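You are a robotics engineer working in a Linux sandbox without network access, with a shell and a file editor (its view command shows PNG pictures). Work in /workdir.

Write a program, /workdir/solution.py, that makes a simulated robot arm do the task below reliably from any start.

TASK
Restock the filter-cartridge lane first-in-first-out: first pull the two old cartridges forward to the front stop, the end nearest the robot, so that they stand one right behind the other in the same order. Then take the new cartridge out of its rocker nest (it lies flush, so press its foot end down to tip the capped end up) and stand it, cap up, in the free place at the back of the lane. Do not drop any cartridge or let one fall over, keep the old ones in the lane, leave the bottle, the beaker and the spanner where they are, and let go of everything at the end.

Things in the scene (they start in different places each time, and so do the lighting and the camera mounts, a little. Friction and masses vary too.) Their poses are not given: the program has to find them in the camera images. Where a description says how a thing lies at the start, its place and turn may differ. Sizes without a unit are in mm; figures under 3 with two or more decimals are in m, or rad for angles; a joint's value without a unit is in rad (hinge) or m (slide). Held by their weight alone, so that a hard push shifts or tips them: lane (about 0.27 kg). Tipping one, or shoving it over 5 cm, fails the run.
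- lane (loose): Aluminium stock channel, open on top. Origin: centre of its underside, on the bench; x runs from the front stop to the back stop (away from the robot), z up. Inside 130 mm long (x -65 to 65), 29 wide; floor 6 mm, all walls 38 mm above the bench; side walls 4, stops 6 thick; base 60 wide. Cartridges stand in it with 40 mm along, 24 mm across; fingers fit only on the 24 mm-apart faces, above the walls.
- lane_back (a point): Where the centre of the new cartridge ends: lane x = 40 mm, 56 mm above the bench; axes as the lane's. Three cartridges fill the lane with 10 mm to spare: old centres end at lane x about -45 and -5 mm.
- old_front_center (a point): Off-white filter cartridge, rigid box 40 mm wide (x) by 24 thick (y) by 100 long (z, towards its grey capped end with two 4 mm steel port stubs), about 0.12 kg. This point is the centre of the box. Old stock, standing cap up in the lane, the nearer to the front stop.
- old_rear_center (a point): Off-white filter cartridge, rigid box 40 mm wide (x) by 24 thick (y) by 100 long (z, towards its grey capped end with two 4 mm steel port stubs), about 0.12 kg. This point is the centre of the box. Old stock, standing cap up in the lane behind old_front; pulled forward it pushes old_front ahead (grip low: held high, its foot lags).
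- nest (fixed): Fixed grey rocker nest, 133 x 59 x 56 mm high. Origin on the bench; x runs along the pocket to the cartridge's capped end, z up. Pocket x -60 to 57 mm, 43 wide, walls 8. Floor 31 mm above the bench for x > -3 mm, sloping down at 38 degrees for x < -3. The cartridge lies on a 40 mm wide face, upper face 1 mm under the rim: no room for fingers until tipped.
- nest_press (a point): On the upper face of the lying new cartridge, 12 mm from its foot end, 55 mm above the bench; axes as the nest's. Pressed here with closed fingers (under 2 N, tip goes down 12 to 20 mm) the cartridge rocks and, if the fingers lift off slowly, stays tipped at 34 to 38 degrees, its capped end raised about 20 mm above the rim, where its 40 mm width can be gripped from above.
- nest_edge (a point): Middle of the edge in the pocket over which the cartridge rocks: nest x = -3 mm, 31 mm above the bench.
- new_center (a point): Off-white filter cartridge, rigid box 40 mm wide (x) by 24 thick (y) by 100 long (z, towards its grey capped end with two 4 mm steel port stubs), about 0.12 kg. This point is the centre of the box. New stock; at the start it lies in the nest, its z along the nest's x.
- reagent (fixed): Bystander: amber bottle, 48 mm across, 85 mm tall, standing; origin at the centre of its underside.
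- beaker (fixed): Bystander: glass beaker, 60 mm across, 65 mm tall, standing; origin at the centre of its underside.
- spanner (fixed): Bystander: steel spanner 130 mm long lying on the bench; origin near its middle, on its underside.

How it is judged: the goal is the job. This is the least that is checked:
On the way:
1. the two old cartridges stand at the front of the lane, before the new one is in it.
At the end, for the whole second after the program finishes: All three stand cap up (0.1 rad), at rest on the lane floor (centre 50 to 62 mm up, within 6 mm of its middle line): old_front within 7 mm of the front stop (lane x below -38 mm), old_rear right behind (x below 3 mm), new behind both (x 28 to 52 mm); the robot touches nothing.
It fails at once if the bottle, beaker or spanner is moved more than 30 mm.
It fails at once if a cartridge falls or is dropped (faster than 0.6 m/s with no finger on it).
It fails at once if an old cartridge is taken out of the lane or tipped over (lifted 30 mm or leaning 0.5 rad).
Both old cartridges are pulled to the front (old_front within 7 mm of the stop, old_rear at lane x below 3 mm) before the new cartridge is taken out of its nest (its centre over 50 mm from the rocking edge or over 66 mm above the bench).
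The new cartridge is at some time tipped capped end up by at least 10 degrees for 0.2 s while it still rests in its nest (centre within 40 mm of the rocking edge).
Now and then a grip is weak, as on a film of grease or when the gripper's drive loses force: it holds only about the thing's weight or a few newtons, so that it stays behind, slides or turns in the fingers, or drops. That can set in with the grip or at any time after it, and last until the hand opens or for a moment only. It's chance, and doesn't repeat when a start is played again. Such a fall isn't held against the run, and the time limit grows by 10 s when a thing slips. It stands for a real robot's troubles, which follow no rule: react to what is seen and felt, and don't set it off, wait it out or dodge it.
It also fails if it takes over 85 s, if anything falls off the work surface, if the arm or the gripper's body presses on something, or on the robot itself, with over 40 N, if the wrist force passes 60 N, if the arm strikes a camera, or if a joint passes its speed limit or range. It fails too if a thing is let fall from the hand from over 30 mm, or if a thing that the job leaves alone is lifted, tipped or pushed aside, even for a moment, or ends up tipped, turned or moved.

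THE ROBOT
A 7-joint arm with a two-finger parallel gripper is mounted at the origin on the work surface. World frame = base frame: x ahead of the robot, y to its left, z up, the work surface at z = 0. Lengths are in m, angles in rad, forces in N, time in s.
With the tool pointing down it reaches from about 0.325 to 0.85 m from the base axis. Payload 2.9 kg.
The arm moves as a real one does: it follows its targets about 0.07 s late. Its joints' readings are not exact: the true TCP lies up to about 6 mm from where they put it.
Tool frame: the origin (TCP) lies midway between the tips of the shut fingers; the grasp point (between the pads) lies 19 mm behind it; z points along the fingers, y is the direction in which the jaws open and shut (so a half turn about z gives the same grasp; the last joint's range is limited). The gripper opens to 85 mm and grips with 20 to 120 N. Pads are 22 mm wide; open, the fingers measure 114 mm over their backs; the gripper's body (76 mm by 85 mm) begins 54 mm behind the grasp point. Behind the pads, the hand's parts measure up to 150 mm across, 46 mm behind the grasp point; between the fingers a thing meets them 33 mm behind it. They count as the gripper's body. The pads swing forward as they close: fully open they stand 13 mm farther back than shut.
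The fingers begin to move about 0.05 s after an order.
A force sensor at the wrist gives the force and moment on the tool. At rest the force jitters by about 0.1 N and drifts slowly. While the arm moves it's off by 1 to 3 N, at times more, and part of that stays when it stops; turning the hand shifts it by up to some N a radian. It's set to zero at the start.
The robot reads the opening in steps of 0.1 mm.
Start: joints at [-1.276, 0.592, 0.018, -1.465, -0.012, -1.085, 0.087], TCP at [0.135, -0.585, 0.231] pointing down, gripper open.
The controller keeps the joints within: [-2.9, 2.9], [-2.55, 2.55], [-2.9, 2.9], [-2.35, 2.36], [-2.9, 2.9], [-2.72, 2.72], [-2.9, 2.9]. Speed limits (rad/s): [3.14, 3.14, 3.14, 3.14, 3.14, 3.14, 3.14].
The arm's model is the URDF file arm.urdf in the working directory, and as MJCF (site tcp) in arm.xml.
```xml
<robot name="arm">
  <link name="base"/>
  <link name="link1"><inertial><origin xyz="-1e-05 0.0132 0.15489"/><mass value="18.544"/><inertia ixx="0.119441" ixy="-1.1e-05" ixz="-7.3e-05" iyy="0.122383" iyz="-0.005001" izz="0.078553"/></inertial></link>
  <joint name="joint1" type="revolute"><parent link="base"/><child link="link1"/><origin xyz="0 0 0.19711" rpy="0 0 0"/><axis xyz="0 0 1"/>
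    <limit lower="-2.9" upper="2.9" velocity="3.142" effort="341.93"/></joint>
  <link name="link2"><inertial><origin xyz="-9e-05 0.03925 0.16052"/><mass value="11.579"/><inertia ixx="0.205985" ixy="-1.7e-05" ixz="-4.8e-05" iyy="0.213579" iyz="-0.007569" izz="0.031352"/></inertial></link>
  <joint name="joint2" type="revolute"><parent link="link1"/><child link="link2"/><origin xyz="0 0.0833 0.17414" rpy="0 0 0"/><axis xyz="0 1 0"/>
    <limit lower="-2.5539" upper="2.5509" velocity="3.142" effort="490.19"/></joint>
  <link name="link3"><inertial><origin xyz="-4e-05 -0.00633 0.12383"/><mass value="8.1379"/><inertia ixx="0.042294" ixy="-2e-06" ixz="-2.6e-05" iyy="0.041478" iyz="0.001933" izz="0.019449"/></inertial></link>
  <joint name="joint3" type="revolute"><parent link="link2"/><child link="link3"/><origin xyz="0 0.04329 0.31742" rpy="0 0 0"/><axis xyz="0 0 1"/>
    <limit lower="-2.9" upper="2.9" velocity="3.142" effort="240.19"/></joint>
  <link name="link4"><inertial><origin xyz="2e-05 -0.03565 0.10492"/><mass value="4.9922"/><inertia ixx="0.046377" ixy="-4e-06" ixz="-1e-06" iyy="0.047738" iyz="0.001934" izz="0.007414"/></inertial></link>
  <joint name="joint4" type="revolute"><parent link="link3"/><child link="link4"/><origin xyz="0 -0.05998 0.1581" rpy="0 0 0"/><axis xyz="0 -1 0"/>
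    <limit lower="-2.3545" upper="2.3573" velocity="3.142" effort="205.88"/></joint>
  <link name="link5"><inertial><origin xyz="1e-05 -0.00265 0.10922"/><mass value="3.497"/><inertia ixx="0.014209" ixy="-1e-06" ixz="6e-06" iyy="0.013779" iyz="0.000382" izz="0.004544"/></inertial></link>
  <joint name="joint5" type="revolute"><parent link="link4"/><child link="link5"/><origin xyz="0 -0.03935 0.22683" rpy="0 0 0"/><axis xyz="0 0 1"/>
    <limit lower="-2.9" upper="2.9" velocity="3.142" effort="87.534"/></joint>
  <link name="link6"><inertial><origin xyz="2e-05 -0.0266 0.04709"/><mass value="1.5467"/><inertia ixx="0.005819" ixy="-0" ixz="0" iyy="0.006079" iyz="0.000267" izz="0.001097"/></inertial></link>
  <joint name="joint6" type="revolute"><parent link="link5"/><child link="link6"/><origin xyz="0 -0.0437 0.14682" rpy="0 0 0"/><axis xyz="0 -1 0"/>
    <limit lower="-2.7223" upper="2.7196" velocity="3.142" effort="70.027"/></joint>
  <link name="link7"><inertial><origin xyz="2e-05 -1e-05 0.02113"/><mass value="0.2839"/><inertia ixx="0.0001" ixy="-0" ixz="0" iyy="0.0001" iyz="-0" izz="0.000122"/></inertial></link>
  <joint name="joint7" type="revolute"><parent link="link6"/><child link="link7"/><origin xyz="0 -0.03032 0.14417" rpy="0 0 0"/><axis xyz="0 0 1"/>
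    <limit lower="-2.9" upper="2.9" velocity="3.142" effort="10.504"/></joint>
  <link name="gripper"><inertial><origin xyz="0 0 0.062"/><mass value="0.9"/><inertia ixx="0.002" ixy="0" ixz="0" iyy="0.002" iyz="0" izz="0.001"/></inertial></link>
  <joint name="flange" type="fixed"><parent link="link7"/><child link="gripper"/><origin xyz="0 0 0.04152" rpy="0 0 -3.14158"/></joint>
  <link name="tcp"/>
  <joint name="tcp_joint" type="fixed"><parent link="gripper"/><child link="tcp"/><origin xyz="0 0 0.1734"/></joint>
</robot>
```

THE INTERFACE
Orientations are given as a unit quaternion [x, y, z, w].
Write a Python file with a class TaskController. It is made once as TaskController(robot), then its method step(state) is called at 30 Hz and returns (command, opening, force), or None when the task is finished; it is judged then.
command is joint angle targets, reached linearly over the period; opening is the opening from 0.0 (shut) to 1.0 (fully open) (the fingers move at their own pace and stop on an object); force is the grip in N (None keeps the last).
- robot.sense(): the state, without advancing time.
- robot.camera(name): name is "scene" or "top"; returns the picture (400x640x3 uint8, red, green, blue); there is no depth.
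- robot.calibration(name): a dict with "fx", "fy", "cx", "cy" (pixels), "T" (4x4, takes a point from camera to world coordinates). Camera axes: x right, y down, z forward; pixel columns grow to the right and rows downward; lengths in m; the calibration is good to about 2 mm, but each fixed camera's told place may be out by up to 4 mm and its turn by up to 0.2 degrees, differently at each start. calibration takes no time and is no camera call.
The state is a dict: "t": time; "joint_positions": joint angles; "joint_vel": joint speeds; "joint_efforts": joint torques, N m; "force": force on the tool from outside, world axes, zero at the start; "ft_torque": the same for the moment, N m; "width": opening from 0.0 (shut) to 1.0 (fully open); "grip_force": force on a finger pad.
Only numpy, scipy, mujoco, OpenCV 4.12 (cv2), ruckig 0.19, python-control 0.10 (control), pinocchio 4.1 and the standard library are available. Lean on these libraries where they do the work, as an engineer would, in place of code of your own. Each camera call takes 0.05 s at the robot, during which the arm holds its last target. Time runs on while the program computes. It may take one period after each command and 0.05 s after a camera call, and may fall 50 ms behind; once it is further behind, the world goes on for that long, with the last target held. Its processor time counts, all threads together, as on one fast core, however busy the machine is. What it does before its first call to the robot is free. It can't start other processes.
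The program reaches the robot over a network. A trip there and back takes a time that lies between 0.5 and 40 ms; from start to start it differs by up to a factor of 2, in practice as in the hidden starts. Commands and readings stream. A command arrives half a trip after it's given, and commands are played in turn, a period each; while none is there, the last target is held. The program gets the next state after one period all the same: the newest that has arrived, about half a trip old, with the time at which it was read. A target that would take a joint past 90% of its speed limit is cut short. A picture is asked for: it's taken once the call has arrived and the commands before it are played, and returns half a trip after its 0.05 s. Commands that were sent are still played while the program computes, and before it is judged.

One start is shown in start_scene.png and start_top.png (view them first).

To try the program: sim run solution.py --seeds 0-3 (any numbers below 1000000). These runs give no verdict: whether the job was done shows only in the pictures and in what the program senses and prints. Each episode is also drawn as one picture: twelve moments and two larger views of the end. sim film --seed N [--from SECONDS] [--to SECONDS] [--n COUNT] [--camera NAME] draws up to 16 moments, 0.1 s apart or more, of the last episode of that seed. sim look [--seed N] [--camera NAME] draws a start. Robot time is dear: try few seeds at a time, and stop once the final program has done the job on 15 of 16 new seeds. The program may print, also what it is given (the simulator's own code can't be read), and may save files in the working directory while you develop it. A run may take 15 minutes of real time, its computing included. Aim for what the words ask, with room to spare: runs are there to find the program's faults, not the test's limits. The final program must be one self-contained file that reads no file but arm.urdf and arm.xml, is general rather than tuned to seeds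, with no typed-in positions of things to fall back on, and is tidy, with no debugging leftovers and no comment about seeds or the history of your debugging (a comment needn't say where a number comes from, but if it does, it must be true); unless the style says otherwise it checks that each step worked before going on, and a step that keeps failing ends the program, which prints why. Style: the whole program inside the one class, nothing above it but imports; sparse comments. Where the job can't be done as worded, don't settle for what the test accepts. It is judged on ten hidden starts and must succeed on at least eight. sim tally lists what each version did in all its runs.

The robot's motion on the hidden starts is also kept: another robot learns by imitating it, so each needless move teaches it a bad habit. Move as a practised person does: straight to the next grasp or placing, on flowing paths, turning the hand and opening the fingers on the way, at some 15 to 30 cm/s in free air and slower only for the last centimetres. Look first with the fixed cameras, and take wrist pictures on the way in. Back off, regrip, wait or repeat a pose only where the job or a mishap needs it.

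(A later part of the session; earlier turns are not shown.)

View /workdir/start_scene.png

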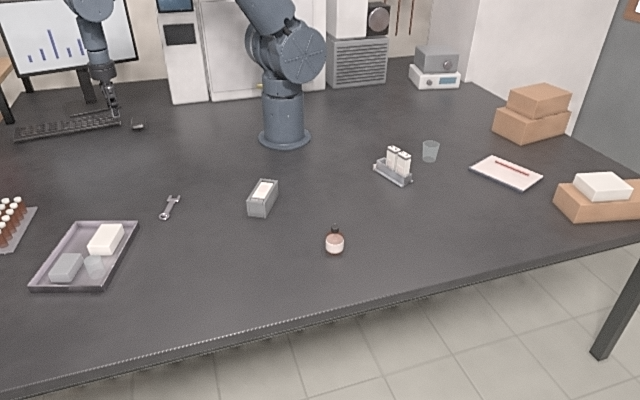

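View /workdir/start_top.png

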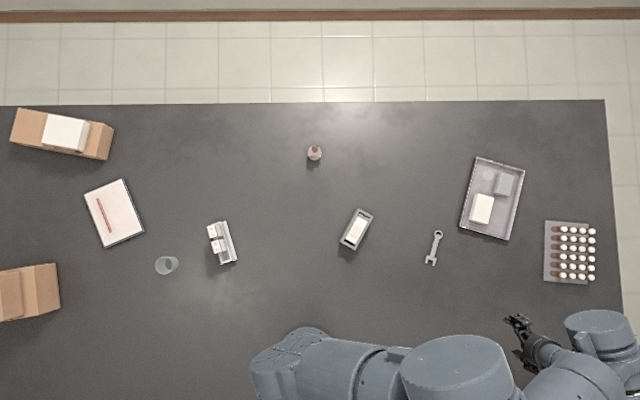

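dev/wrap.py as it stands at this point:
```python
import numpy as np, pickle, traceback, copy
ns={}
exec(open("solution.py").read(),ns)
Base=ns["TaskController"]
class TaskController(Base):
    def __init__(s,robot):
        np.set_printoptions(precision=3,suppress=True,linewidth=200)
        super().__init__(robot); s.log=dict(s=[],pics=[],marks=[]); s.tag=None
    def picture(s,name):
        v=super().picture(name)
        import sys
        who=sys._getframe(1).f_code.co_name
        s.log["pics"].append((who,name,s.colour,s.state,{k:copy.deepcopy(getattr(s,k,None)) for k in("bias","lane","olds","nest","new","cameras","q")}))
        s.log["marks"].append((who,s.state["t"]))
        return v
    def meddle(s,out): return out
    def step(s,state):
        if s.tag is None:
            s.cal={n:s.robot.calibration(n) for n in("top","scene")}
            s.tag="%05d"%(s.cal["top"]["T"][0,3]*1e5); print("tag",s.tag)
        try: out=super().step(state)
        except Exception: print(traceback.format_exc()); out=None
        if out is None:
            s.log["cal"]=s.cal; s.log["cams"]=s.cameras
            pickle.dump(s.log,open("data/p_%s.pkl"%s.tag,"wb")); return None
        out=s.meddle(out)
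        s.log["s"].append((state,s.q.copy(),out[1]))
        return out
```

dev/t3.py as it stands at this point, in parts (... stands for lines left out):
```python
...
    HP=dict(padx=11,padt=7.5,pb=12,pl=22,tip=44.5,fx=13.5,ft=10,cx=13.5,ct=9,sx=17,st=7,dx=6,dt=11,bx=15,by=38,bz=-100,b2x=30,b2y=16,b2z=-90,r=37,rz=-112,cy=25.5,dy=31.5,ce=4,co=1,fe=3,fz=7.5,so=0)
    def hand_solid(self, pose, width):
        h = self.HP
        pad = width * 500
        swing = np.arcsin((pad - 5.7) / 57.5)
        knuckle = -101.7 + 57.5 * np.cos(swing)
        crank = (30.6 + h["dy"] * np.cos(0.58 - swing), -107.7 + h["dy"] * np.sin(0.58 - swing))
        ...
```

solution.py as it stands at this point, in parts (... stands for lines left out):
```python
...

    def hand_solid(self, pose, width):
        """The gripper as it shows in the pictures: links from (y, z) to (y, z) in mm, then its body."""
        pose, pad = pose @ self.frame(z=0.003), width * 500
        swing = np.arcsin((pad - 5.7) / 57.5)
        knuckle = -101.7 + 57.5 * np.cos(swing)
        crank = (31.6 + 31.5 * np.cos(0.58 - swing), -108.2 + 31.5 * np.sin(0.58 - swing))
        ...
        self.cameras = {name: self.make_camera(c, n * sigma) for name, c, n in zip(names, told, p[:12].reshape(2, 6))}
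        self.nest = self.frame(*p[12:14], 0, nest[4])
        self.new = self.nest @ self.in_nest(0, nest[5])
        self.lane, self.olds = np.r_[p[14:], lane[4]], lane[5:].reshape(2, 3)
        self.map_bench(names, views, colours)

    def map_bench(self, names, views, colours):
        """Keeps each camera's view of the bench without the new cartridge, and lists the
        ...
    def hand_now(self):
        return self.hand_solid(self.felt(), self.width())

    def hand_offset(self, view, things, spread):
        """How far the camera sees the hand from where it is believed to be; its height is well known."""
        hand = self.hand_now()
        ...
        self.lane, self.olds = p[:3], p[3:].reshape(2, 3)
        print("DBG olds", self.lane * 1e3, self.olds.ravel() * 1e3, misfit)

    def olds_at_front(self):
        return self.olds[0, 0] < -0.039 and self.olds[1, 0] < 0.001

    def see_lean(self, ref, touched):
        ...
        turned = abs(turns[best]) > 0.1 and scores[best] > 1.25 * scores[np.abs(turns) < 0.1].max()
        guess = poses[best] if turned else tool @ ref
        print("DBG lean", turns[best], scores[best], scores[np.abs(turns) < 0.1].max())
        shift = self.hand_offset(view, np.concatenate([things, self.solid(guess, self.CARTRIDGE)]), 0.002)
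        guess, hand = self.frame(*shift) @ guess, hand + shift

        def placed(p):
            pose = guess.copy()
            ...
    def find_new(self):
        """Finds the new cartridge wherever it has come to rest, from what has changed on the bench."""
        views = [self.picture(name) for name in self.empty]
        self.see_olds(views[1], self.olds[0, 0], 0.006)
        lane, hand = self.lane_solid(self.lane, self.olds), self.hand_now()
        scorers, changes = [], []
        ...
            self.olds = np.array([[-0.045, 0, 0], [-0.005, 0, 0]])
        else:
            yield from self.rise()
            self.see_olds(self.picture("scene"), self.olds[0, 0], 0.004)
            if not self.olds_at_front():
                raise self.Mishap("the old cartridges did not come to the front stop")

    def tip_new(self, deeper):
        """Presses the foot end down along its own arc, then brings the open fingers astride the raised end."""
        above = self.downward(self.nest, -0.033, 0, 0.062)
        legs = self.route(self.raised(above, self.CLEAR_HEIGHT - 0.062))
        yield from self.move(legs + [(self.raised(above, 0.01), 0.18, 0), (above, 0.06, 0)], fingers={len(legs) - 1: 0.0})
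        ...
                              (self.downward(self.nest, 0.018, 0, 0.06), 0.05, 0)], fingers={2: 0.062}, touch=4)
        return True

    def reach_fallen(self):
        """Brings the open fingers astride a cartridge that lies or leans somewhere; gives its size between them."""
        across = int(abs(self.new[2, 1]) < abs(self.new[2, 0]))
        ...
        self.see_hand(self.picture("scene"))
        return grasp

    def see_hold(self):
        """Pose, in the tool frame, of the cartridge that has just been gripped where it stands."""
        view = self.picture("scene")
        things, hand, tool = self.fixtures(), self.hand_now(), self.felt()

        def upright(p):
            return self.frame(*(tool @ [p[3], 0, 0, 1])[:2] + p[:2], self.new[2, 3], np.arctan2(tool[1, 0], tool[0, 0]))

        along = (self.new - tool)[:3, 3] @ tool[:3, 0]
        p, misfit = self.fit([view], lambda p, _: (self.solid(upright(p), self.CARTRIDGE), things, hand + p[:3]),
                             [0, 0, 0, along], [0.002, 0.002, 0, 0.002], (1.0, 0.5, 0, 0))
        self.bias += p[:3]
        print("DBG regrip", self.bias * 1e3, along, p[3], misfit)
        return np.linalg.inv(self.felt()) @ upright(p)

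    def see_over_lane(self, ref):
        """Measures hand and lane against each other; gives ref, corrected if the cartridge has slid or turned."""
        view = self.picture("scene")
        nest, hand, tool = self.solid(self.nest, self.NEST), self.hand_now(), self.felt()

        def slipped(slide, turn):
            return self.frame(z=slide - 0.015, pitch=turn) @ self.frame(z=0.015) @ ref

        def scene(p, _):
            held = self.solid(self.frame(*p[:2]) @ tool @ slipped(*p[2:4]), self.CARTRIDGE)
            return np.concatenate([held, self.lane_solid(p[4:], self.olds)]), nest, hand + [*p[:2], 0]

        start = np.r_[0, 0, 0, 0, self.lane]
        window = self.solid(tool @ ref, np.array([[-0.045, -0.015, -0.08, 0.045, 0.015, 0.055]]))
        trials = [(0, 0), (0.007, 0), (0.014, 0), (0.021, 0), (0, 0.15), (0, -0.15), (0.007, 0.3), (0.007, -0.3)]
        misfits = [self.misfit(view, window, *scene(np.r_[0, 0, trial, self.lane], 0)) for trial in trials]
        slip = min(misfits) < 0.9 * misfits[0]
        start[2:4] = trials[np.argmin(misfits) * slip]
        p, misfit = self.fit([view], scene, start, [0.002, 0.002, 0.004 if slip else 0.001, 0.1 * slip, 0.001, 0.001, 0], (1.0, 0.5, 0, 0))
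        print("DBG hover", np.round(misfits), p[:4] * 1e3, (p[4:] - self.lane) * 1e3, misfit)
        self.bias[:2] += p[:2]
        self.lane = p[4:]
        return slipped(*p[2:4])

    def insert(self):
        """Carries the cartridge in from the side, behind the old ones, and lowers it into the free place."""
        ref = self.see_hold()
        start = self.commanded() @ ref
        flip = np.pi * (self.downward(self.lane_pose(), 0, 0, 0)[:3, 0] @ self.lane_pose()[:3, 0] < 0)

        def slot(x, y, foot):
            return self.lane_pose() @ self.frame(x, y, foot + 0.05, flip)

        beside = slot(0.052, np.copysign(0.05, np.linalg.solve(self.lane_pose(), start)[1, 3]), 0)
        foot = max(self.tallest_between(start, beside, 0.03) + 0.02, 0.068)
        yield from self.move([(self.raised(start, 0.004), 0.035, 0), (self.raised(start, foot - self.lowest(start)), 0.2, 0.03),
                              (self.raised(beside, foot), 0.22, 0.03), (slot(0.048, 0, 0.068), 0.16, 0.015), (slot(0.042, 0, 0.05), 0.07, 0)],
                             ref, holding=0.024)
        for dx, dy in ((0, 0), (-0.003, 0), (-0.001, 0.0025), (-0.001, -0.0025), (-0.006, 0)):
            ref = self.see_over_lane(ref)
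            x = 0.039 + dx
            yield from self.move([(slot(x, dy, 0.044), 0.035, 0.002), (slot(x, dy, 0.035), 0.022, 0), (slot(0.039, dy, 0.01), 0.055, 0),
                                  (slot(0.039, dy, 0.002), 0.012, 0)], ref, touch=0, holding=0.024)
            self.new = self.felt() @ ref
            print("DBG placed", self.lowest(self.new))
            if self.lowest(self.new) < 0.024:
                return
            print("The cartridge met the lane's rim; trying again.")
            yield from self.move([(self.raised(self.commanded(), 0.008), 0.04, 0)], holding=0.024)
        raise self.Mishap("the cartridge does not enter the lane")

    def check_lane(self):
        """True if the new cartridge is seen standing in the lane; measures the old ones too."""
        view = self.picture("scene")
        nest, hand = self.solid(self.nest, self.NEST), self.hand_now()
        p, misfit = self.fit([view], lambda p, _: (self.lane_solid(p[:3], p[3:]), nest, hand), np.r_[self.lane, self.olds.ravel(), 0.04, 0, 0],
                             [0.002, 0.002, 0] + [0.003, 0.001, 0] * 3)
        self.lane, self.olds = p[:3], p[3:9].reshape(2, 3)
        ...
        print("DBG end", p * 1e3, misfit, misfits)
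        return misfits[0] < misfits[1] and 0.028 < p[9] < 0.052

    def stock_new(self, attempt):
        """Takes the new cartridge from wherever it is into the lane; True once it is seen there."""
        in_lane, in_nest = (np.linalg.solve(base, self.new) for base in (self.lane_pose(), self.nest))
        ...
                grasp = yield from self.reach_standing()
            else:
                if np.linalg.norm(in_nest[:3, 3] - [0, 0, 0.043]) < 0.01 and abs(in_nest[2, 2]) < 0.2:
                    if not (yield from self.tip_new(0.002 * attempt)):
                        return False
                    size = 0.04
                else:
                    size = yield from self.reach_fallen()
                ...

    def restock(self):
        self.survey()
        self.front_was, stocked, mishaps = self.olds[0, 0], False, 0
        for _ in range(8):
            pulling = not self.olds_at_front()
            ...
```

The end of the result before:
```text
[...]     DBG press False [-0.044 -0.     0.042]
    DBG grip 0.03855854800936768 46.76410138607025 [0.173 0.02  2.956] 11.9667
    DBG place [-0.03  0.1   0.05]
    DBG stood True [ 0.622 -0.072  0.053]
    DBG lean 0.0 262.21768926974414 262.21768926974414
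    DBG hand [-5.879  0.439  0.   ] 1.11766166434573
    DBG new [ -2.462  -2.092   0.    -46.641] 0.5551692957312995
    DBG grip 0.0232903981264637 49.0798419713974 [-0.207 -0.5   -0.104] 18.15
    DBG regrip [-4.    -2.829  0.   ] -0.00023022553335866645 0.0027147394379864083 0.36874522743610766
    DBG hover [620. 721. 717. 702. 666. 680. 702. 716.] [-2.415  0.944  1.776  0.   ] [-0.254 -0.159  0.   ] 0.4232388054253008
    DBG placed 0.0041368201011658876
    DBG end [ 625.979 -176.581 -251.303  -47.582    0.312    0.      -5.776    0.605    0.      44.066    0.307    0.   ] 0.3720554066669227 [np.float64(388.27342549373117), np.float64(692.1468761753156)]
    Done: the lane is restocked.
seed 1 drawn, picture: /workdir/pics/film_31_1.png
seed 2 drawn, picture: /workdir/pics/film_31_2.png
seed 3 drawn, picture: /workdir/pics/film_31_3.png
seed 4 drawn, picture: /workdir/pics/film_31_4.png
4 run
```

```bash
cd /workdir; cat > dev/t6.py <<'E'
import sys,pickle,glob;sys.path.insert(0,'.')
from solution import *
np.set_printoptions(precision=1,suppress=True,linewidth=200)
v=TaskController(None);tiles=[]
for tag in sys.argv[1:]:
    g=pickle.load(open(f"data/p_{tag}.pkl","rb"));cam=g["cams"]["scene"];z0=None
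    for who,n,im,s,b in g["pics"][2:]:
        if who in("see_lean","check_lane"):continue
        view=cam,cv2.cvtColor(im,cv2.COLOR_RGB2GRAY).astype(np.float32);v.lane,v.olds,v.nest,v.new=b["lane"],b["olds"],b["nest"],b["new"];v.state=s;v.bias=np.zeros(3)
        T=v.felt();hand=v.hand_now();d=(T[:3,3]-cam["eye"])[:2];d/=np.linalg.norm(d);B=np.array([[d[1],-d[0]],d])
        if who in("see_hold","see_over_lane"):
            z0=T[2,3] if who=="see_hold" else z0
            C=lambda p:v.solid(v.frame(T[0,3]+p[0],T[1,3]+p[1],.05+T[2,3]-z0,np.arctan2(T[1,0],T[0,0])),v.CARTRIDGE)
            x,c=v.fit([view],lambda p,i:(C(p[2:]),v.fixtures(),hand+[*p[:2],0]),np.r_[b["bias"][:2],b["bias"][:2]],[.005]*4,(1.5,1,1,.5,.5,0,0,0))
            print(tag,who,"hand",B@x[:2]*1e3,"cart",B@x[2:]*1e3,"cart-hand in tool",((x[2:]-x[:2])@T[:2,:2])*1e3,"view angle",np.degrees(np.arccos(-d@T[:2,0])).round())
            a=cv2.resize(im[:,:,::-1],None,fx=8,fy=8,interpolation=cv2.INTER_CUBIC)
            for bx in list(C(x[2:]))+list(v.lane_solid(v.lane,v.olds)[3:]):
                uv=(v.project(cam,bx)+.5)*8-.5
                for f in v.FACES: cv2.polylines(a,[np.rint(uv[f]).astype(np.int32)],True,(0,0,255),1)
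            u,w=(v.project(cam,T[:3,3])*8).astype(int);tiles.append(a[w-200:w+400,u-220:u+220])
        else:
            x,c=v.fit([view],lambda p,i:(v.NOTHING,np.concatenate([v.fixtures(),v.solid(v.new,v.CARTRIDGE)]),hand+[*p[:2],0]),b["bias"][:2],[.005]*2,(1.5,1,1,.5,.5,0,0,0))
            print(tag,who,"hand",B@x*1e3)
while len(tiles)%4:tiles.append(tiles[0]*0)
cv2.imwrite("pics/s.png",np.vstack([np.hstack(tiles[i:i+4]) for i in range(0,len(tiles),4)]))
E
python dev/t6.py 42704 43672 44998 42769
```

View /workdir/pics/s.png

```text
42704 pull_forward hand [-0.2  8.8]
42704 tip_new hand [-0.6  6.9]
42704 see_hold hand [0.  7.5] cart [ 2.5 -1.3] cart-hand in tool [8.5 3.5] view angle 38.0
42704 see_over_lane hand [-0.3 11. ] cart [1.5 0.4] cart-hand in tool [8.9 6. ] view angle 44.0
42704 see_over_lane hand [-0.9  8.8] cart [ 0.6 -1.1] cart-hand in tool [8.2 5.7] view angle 44.0
42704 see_over_lane hand [-0.5  9.1] cart [ 0.9 -0.9] cart-hand in tool [8.2 5.9] view angle 44.0
43672 pull_forward hand [-1.3 -1. ]
43672 tip_new hand [0. 1.]
43672 see_hold hand [-0.5 -0.3] cart [ 0.4 -2.1] cart-hand in tool [ 1.9 -0.8] view angle 5.0
43672 see_over_lane hand [-1.  -0.2] cart [-0.4 -4.5] cart-hand in tool [ 4.3 -0.6] view angle 0.0
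44998 pull_forward hand [-4.3  3.3]
44998 tip_new hand [-4.4  5.6]
44998 see_hold hand [-4.6  7. ] cart [-4.7  3.8] cart-hand in tool [2.8 1.7] view angle 29.0
44998 see_over_lane hand [-4.6  7.1] cart [-4.7  0.5] cart-hand in tool [5.5 3.8] view angle 34.0
44998 see_over_lane hand [-4.5  4.6] cart [-4.8 -1. ] cart-hand in tool [4.5 3.3] view angle 34.0
42769 pull_forward hand [-3.3  3.8]
42769 tip_new hand [-2.9  0.9]
42769 see_hold hand [-4.   3.3] cart [-3.8 -0.2] cart-hand in tool [ 3.5 -0.1] view angle 2.0
42769 see_over_lane hand [-2.9  6.8] cart [-3.3 -0.1] cart-hand in tool [ 7.  -0.1] view angle 4.0
```

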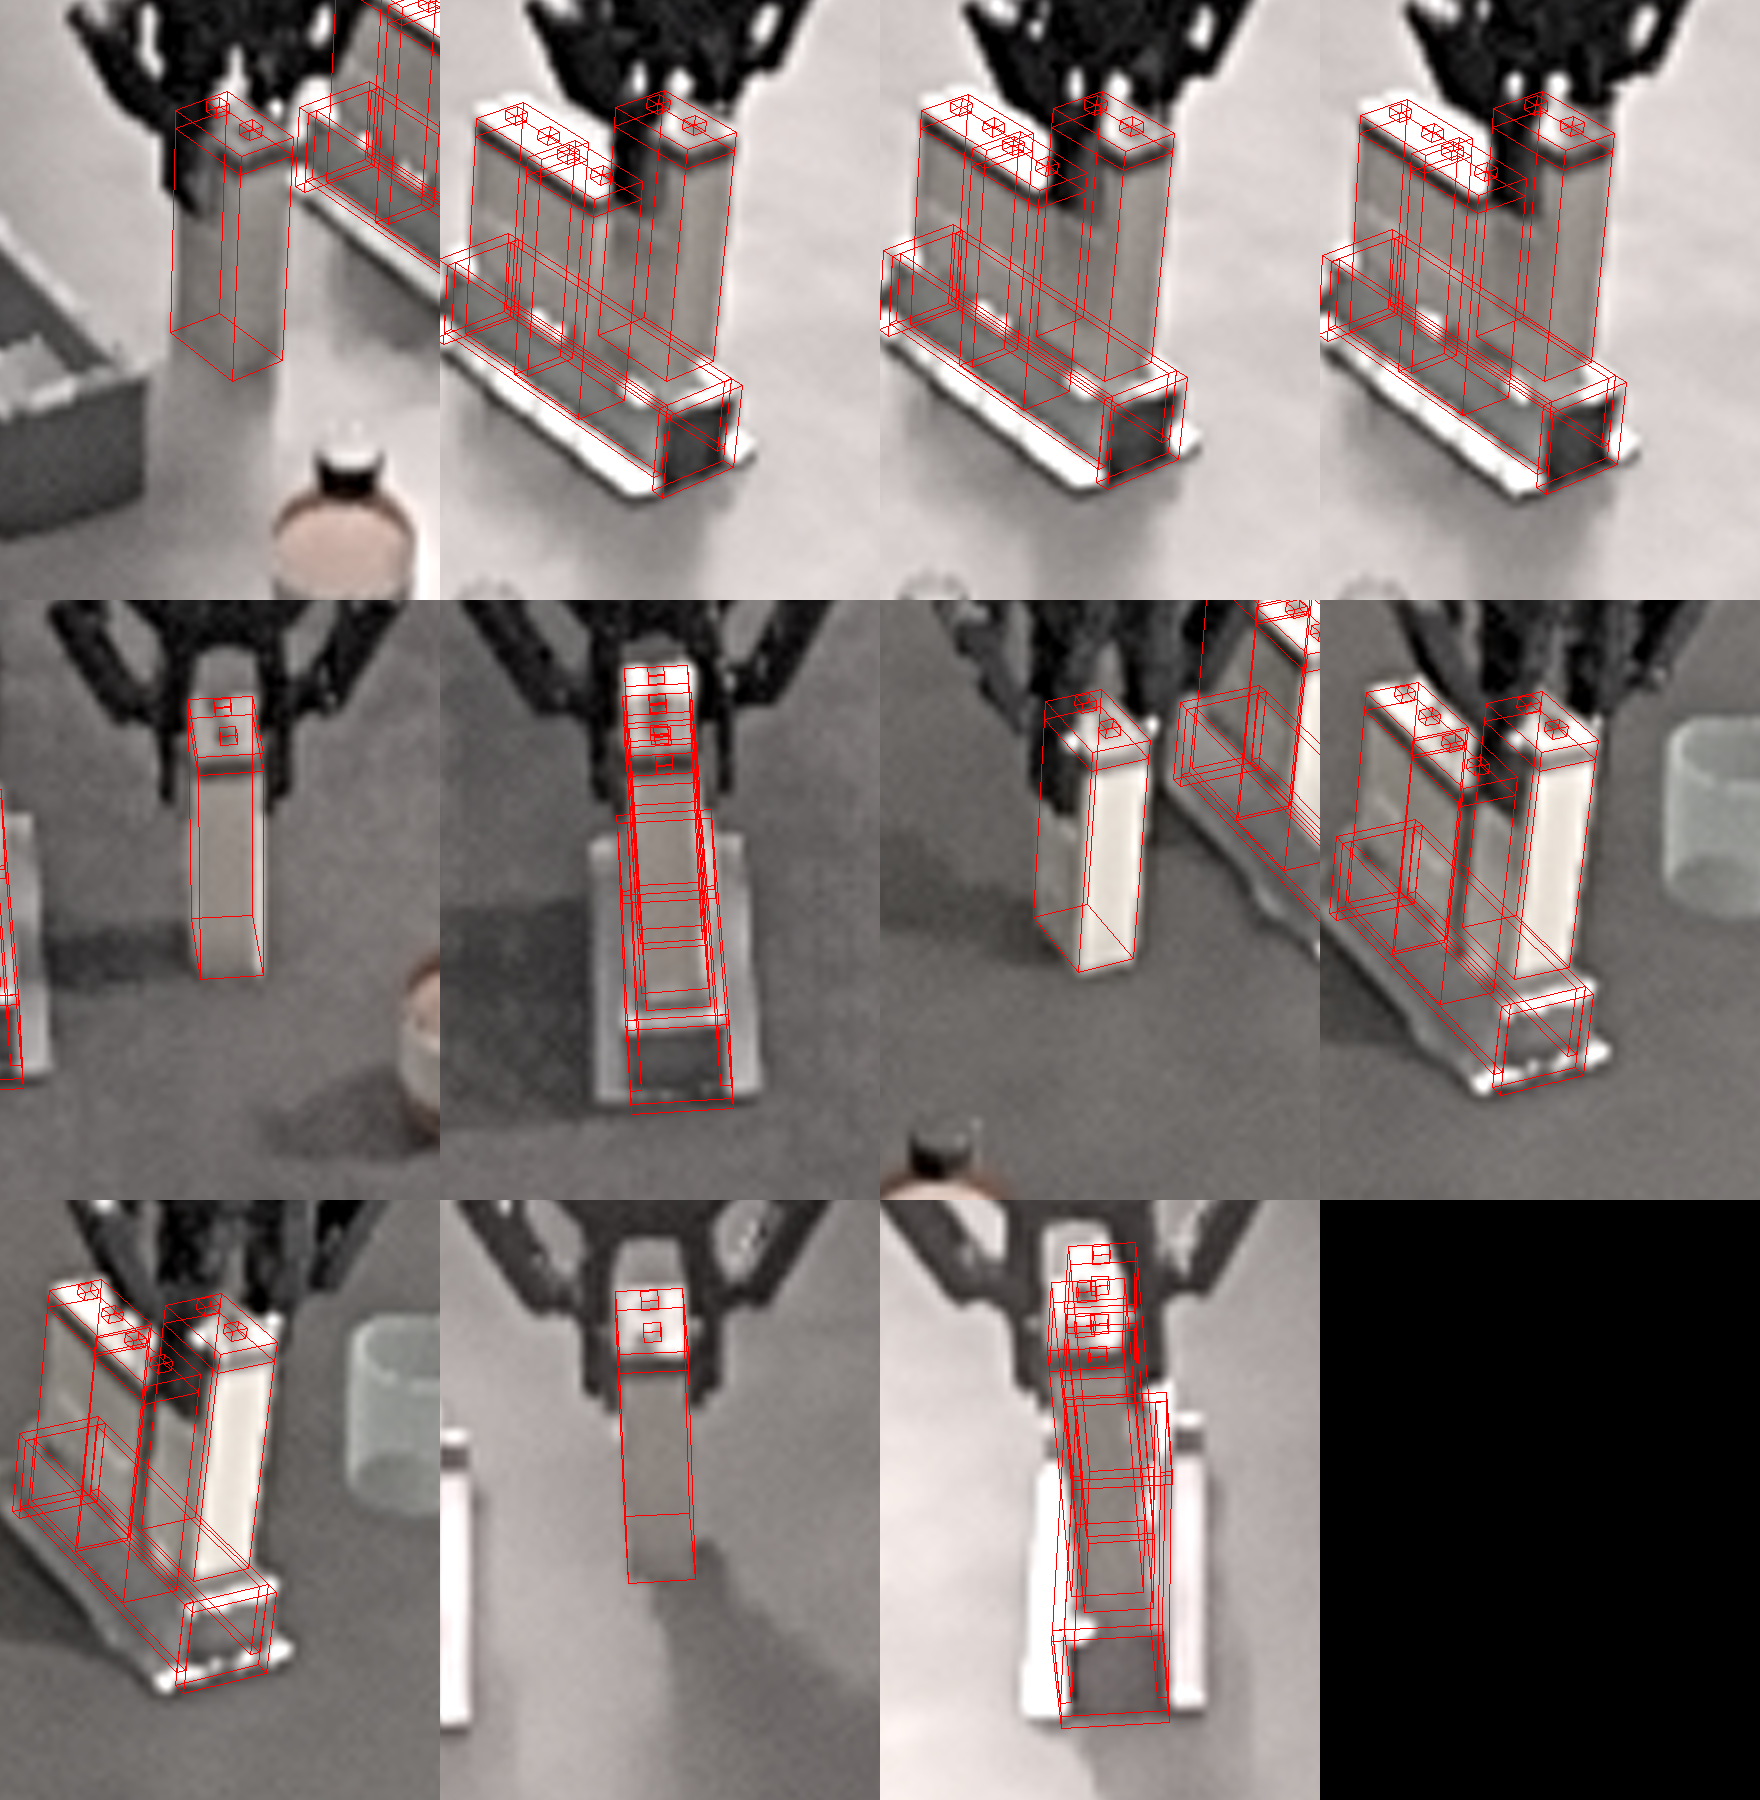

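```bash
cd /workdir; python - <<'E'
exec(open('dev/ed.py').read())
rep('''        pose, pad = pose @ self.frame(z=0.003), width * 500
''','''        pad = width * 500
''')
cut('    def hand_offset','    def olds_at_front','''    def across_view(self, point):
        return np.cross(point - self.cameras["scene"]["eye"], [0, 0, 1]) / np.linalg.norm((point - self.cameras["scene"]["eye"])[:2])

    def see_hand(self, view):
        """Corrects the offset between the joints' hand and the camera's; it shows best across the line of sight."""
        things, hand = np.concatenate([self.fixtures(), self.solid(self.new, self.CARTRIDGE)]), self.hand_now()
        shift, misfit = self.fit([view], lambda p, _: (self.NOTHING, things, hand + p), np.zeros(3), [0.004, 0.004, 0], (1.5, 1.0, 0.5, 0))
        across = self.across_view(self.felt()[:3, 3])
        self.bias += 0.35 * shift + 0.65 * (shift @ across) * across
        print("DBG hand", self.bias * 1e3, shift * 1e3, misfit)

    def see_olds(self, views):
        """Finds the lane and the old cartridges anywhere along it; the rear one can only have pushed the front one."""
        nest, hand = self.solid(self.nest, self.NEST), self.hand_now()

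        def olds(rear, y):
            return np.array([[min(rear - 0.04, self.front_was), y / 2, 0], [rear, y, 0]])

        window = self.solid(self.lane_pose(), np.array([[-0.071, -0.03, 0, 0.071, 0.03, 0.11]]))
        rear = min(np.arange(-0.005, 0.046, 0.01),
                   key=lambda x: sum(self.misfit(view, window, self.lane_solid(self.lane, olds(x, 0)), nest, hand) for view in views))
        spread = [0.002, 0.002, 0] if len(views) == 1 else [0.01, 0.01, 0.1]
        p, misfit = self.fit(views, lambda p, _: (self.lane_solid(p[:3], olds(*p[3:])), nest, hand), np.r_[self.lane, rear, 0],
                             spread + [0.004, 0.001], (1.5, 1.2) * (len(views) - 1) + (1.2, 0.8, 0.5, 0))
        self.lane, self.olds = p[:3], olds(*p[3:])
        print("DBG olds", p * 1e3, misfit)

''')
rep('self.olds[0, 0] < -0.039 and self.olds[1, 0] < 0.001','self.olds[1, 0] < 0')
rep('''        shift = self.hand_offset(view, np.concatenate([things, self.solid(guess, self.CARTRIDGE)]), 0.002)
        guess, hand = self.frame(*shift) @ guess, hand + shift
''','')
rep('self.see_olds(views[1], self.olds[0, 0], 0.006)','self.see_olds(views)')
rep('self.see_olds(self.picture("scene"), self.olds[0, 0], 0.004)','self.see_olds([self.picture("scene")])')
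rep('''        self.lane, self.olds = np.r_[p[14:], lane[4]], lane[5:].reshape(2, 3)
''','''        self.lane, self.olds = np.r_[p[14:], lane[4]], lane[5:].reshape(2, 3)
        self.front_was = self.olds[0, 0]
''')
rep('self.front_was, stocked, mishaps = self.olds[0, 0], False, 0','stocked, mishaps = False, 0')
cut('        above = self.downward(self.nest, -0.033','    def reach_fallen','''        def at(x, z):
            return self.downward(self.nest, x, 0, z)

        legs = self.route(at(-0.034, self.CLEAR_HEIGHT))
        yield from self.move(legs + [(at(-0.034, 0.066), 0.18, 0), (at(-0.035, 0.057), 0.04, 0.002), (at(-0.042, 0.049), 0.03, 0.003),
                                     (at(-0.044, 0.042 - deeper), 0.03, 0)], fingers={len(legs) - 1: 0.0})
        print("DBG press", self.state["force"], (np.linalg.inv(self.nest) @ self.felt())[:3, 3])
        self.new = self.nest @ self.in_nest(self.TIPPED, -0.002)
        view = self.picture("scene")
        self.see_hand(view)
        self.see_olds([view])
        yield from self.move([(self.raised(self.commanded(), 0.006), 0.025, 0), (at(-0.042, 0.066), 0.1, 0.005), (at(-0.038, 0.086), 0.1, 0.015),
                              (at(0.018, 0.08), 0.12, 0.02), (at(0.018, 0.06), 0.05, 0)], fingers={2: 0.062}, touch=4)

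''')
rep('''                    if not (yield from self.tip_new(0.002 * attempt)):
                        return False
''','''                    yield from self.tip_new(min(0.0015 * attempt, 0.003))
                    if not self.olds_at_front():
                        return False
''')
cut('    def see_hold','    def check_lane','''    def see_hold(self):
        """Pose, in the tool frame, of the cartridge that has just been gripped where it stands."""
        view = self.picture("scene")
        things, hand, tool = self.fixtures(), self.hand_now(), self.felt()
        yaw = np.arctan2(tool[1, 0], tool[0, 0])
        p, misfit = self.fit([view], lambda p, _: (self.solid(self.frame(*p[:2], self.new[2, 3], yaw), self.CARTRIDGE), things, hand + [*p[2:], 0]),
                             np.r_[tool[:2, 3], 0, 0], [0.004, 0.004, 0.002, 0.002], (1.2, 0.8, 0.5, 0))
        self.new = self.frame(*p[:2], self.new[2, 3], yaw)
        self.bias[:2] += tool[:2, 1] * ((p[:2] - tool[:2, 3]) @ tool[:2, 1])
        print("DBG regrip", self.bias * 1e3, (p[:2] - tool[:2, 3]) @ tool[:2, :2] * 1e3, misfit)
        return np.linalg.inv(self.felt()) @ self.new

    def see_slip(self, ref):
        """Gives ref anew for a cartridge that may have slid or turned in the fingers above the lane."""
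        view = self.picture("scene")
        nest, hand, tool = self.solid(self.nest, self.NEST), self.hand_now(), self.felt()
        across = self.across_view(tool[:3, 3])

        def slipped(slide, turn):
            return self.frame(z=slide - 0.015, pitch=turn) @ self.frame(z=0.015) @ ref

        def scene(p, _):
            held = self.solid(tool @ slipped(*p[:2]), self.CARTRIDGE) + p[2] * across
            return np.concatenate([held, self.lane_solid(p[3:], self.olds)]), nest, hand

        window = self.solid(tool @ ref, np.array([[-0.045, -0.015, -0.08, 0.045, 0.015, 0.055]]))
        trials = [np.r_[slide, turn, 0, self.lane] for slide in (0, 0.007, 0.014, 0.021) for turn in np.linspace(-0.3, 0.3, 7)]
        start = min(trials, key=lambda p: self.misfit(view, window, *scene(p, 0)))
        p, misfit = self.fit([view], scene, start, [0.004, 0.05, 0.002, 0.002, 0.002, 0])
        print("DBG hover", start[:2], p[:3] * 1e3, (p[3:] - self.lane) * 1e3, misfit)
        self.bias += p[2] * across
        self.lane = p[3:]
        return slipped(*p[:2])

    def insert(self):
        """Carries the cartridge in from the side, behind the old ones, and lowers it into the free place."""
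        ref = self.see_hold()
        start = self.commanded() @ ref
        flip = np.pi * (self.downward(self.lane_pose(), 0, 0, 0)[:3, 0] @ self.lane_pose()[:3, 0] < 0)

        def slot(x, y, foot):
            return self.lane_pose() @ self.frame(x, y, foot + 0.05, flip)

        beside = slot(0.052, np.copysign(0.05, np.linalg.solve(self.lane_pose(), start)[1, 3]), 0)
        foot = max(self.tallest_between(start, beside, 0.03) + 0.02, 0.068)
        legs = [(self.raised(start, 0.004), 0.035, 0), (self.raised(start, foot - self.lowest(start)), 0.2, 0.03),
                (self.raised(beside, foot), 0.22, 0.03), (slot(0.046, 0, 0.068), 0.16, 0.012)]
        for x, y in ((0.04, 0), (0.038, 0), (0.038, 0.0025), (0.038, -0.0025), (0.034, 0)):
            yield from self.move(legs + [(slot(x, y, 0.048), 0.06, 0.003), (slot(x, y, 0.035), 0.025, 0), (slot(0.04, y, 0.01), 0.055, 0),
                                         (slot(0.04, y, 0.002), 0.012, 0)], ref, touch=len(legs) + 1, holding=0.024)
            self.new = self.felt() @ ref
            print("DBG placed", self.lowest(self.new))
            if self.lowest(self.new) < 0.012:
                return
            ref, legs = self.see_slip(ref), []
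            self.new = self.felt() @ ref
            if self.lowest(self.new) < 0.02 and self.new[2, 2] > 0.98:
                return
            print("The cartridge met the lane's rim; trying again.")
            yield from self.move([(self.raised(self.commanded(), 0.01), 0.04, 0)])
        raise self.Mishap("the cartridge does not enter the lane")

''')
cut('        p, misfit = self.fit([view], lambda p, _: (self.lane_solid(p[:3], p[3:]), nest, hand), np.r_[self.lane, self.olds.ravel(), 0.04','    def stock_new','''
        def row(p):
            return np.array([[p[2] - 0.04, 0, 0], [p[2], p[3], 0], [p[4], p[5], 0]])

        p, misfit = self.fit([view], lambda p, _: (self.lane_solid([*p[:2], self.lane[2]], row(p)), nest, hand),
                             np.r_[self.lane[:2], self.olds[1, :2], 0.04, 0], [0.002, 0.002] + [0.003, 0.001] * 2)
        self.lane[:2], self.olds = p[:2], row(p)[:2]
        full = self.lane_solid(self.lane, row(p))
        misfits = [self.misfit(view, full, boxes, nest, hand) for boxes in (full, self.lane_solid(self.lane, self.olds))]
        print("DBG end", p * 1e3, misfit, np.round(misfits))
        return misfits[0] < misfits[1] and 0.028 < p[4] < 0.052

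''')
save()
E
sim run dev/wrap.py --seeds 5-8 | grep -v survey
```

```text
seed 5: ran (26.15 s, 0.5 s of it while the program computed)
  peaks (forces smoothed over 0.04 s; joint_speed as a share of its limit): {'wrist_N': 16.79, 'joint_speed': 0.6}
  printed:
    tag 43596
    DBG hand [-1.578 -2.284  0.   ] [-2.588 -1.868  0.   ] 0.5084668890145961
    DBG grip 0.023419789227166275 48.72964918613434 [-1.345 -0.371  3.183] 4.8167
    DBG pulled True [-3.647  0.165 66.511]
    DBG press [-0.186 -0.232 -0.022] [-0.044 -0.     0.042]
    DBG hand [-2.183 -4.194  0.   ] [-0.675 -1.889  0.   ] 0.5911440673389606
    DBG olds [ 457.607   78.71  -132.827   -4.488   -0.221] 0.39884951906479865
    DBG grip 0.03855854800936768 47.01438009738922 [-0.525  0.506  3.165] 11.1667
    DBG place [-0.015 -0.1    0.05 ]
    DBG stood True [ 0.43  -0.018  0.049]
    DBG lean -0.07999999999999996 165.8941033698082 165.8941033698082
    DBG new [ -0.12   -5.331   0.    -50.356] 0.5604956136215257
    DBG grip 0.0232903981264637 48.67999970912933 [-2.663  0.5    3.564] 17.9417
    DBG regrip [-1.804 -1.322  0.   ] [ 1.727 -2.897] 0.3645102289710858
    Weak grip at 18.3 s; gripping again.
    DBG grip 0.0232903981264637 49.06713008880615 [-0.466 -0.528 -0.238] 19.3167
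    DBG regrip [-1.82  -1.438  0.   ] [0.524 0.117] 0.39040715260840747
    Weak grip at 19.7 s; gripping again.
    DBG grip 0.0232903981264637 49.084816575050354 [-0.322 -0.652 -0.306] 20.5917
    DBG regrip [-1.749 -0.909  0.   ] [-0.234 -0.534] 0.41232891810281824
    DBG placed 0.005894492193320888
    DBG end [457.806  78.674  -6.688  -0.35   41.753  -0.635] 0.3773062492465524 [303. 479.]
    Done: the lane is restocked.
seed 6: ran (23.9 s, 0.52 s of it while the program computed)
  peaks (forces smoothed over 0.04 s; joint_speed as a share of its limit): {'wrist_N': 9.93, 'joint_speed': 0.6}
  printed:
    tag 46401
    DBG hand [-0.516 -3.419  0.   ] [ 0.394 -3.699  0.   ] 0.4345660810617581
    DBG grip 0.023419789227166275 49.34423804283142 [-1.913  0.921  8.874] 4.8
    DBG pulled True [-4.571  0.128 66.403]
    DBG press [-0.468 -0.263 -0.09 ] [-0.044 -0.     0.042]
    DBG hand [-0.535 -3.399  0.   ] [-0.062  0.043  0.   ] 0.4275590303028657
    DBG olds [634.876 -86.161 -76.119  -3.154   0.235] 0.39094022008977336
    DBG grip 0.03855854800936768 49.95137572288513 [-1.487  0.227  2.   ] 11.775
    DBG place [-0.015  0.1    0.05 ]
    DBG stood True [0.628 0.015 0.049]
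    DBG lean -0.040000000000000036 188.6537533920462 188.6537533920462
    DBG new [  1.44   -0.848   0.    -37.701] 0.45498070639505805
    DBG grip 0.0232903981264637 49.8173063993454 [-0.929 -0.971  1.216] 18.2917
    DBG regrip [-0.548 -3.561  0.   ] [3.242 0.163] 0.2769550349490911
    DBG placed 0.005890431856351533
    DBG end [634.366 -85.925  -6.028   0.13   41.344  -1.083] 0.3870104077188242 [415. 780.]
    Done: the lane is restocked.
seed 7: ran (24.28 s, 0.52 s of it while the program computed)
  peaks (forces smoothed over 0.04 s; joint_speed as a share of its limit): {'wrist_N': 14.89, 'joint_speed': 0.6}
  printed:
    tag 42434
    DBG hand [ 0.121 -3.686  0.   ] [ 3.226 -5.444  0.   ] 0.31618529282430147
    DBG grip 0.023419789227166275 49.04237687587738 [-1.387 -1.194 -0.128] 5.3917
    DBG pulled True [-2.072  0.168 66.731]
    DBG press [-0.28   0.222 -0.175] [-0.044  0.     0.042]
    DBG hand [-0.412 -3.716  0.   ] [-1.438  0.222  0.   ] 0.5046064010066229
    DBG olds [ 405.456  270.207 -166.777   -4.315   -0.819] 0.3383212905667937
    DBG grip 0.03855854800936768 49.22246754169464 [-0.74   0.76   3.107] 12.175
    DBG place [ 0.075 -0.1    0.05 ]
    DBG stood True [0.463 0.16  0.049]
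    DBG lean 0.0 408.16973003517023 408.16973003517023
    DBG new [ -1.003  -3.218   0.    -21.637] 0.36375521181069415
    DBG grip 0.0232903981264637 48.887062668800354 [-0.858 -0.195  0.7  ] 18.8167
    DBG regrip [-0.172 -2.285  0.   ] [ 2.272 -1.452] 0.45020644833518275
    DBG placed 0.005895767393867039
    DBG end [407.41  269.758  -4.04   -1.108  41.133  -0.952] 0.3471586311705867 [256. 576.]
    Done: the lane is restocked.
seed 8: ran (23.38 s, 0.52 s of it while the program computed)
  peaks (forces smoothed over 0.04 s; joint_speed as a share of its limit): {'wrist_N': 10.64, 'joint_speed': 0.6}
  printed:
    tag 45800
    DBG hand [ 0.897 -2.124  0.   ] [ 3.561 -2.987  0.   ] 0.5530672855131263
    DBG grip 0.023419789227166275 49.72416400909424 [-0.005  2.098 18.445] 4.7917
    DBG pulled True [-5.053 -0.002 66.355]
    DBG press [ 0.441  0.607 -0.236] [-0.044 -0.     0.042]
    DBG hand [ 2.812 -1.757  0.   ] [ 4.682 -0.81   0.   ] 0.49765840502591047
    DBG olds [596.421 -52.962 174.455  -3.885  -3.388] 0.5373417458829445
    DBG grip 0.03842915690866511 49.9205607175827 [0.132 1.507 2.477] 11.4167
    DBG place [-0.06  0.1   0.05]
    DBG stood True [0.52  0.035 0.052]
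    DBG lean -0.07999999999999996 401.1979901725818 401.1979901725818
    DBG new [  1.397  -1.788   0.    -71.649] 0.6598331989820346
    DBG grip 0.023419789227166275 49.333484172821045 [-2.157 -1.412 14.076] 17.6
    DBG regrip [ 3.064 -3.188  0.   ] [1.504 1.452] 0.47498208127794683
    DBG placed 0.005940448547720467
    DBG end [597.73  -52.89   -7.34   -2.991  41.427  -0.516] 0.40254557344035496 [545. 853.]
    Done: the lane is restocked.
seed 5 drawn, picture: /workdir/pics/film_35_5.png
seed 6 drawn, picture: /workdir/pics/film_35_6.png
seed 7 drawn, picture: /workdir/pics/film_35_7.png
seed 8 drawn, picture: /workdir/pics/film_35_8.png
4 run
```

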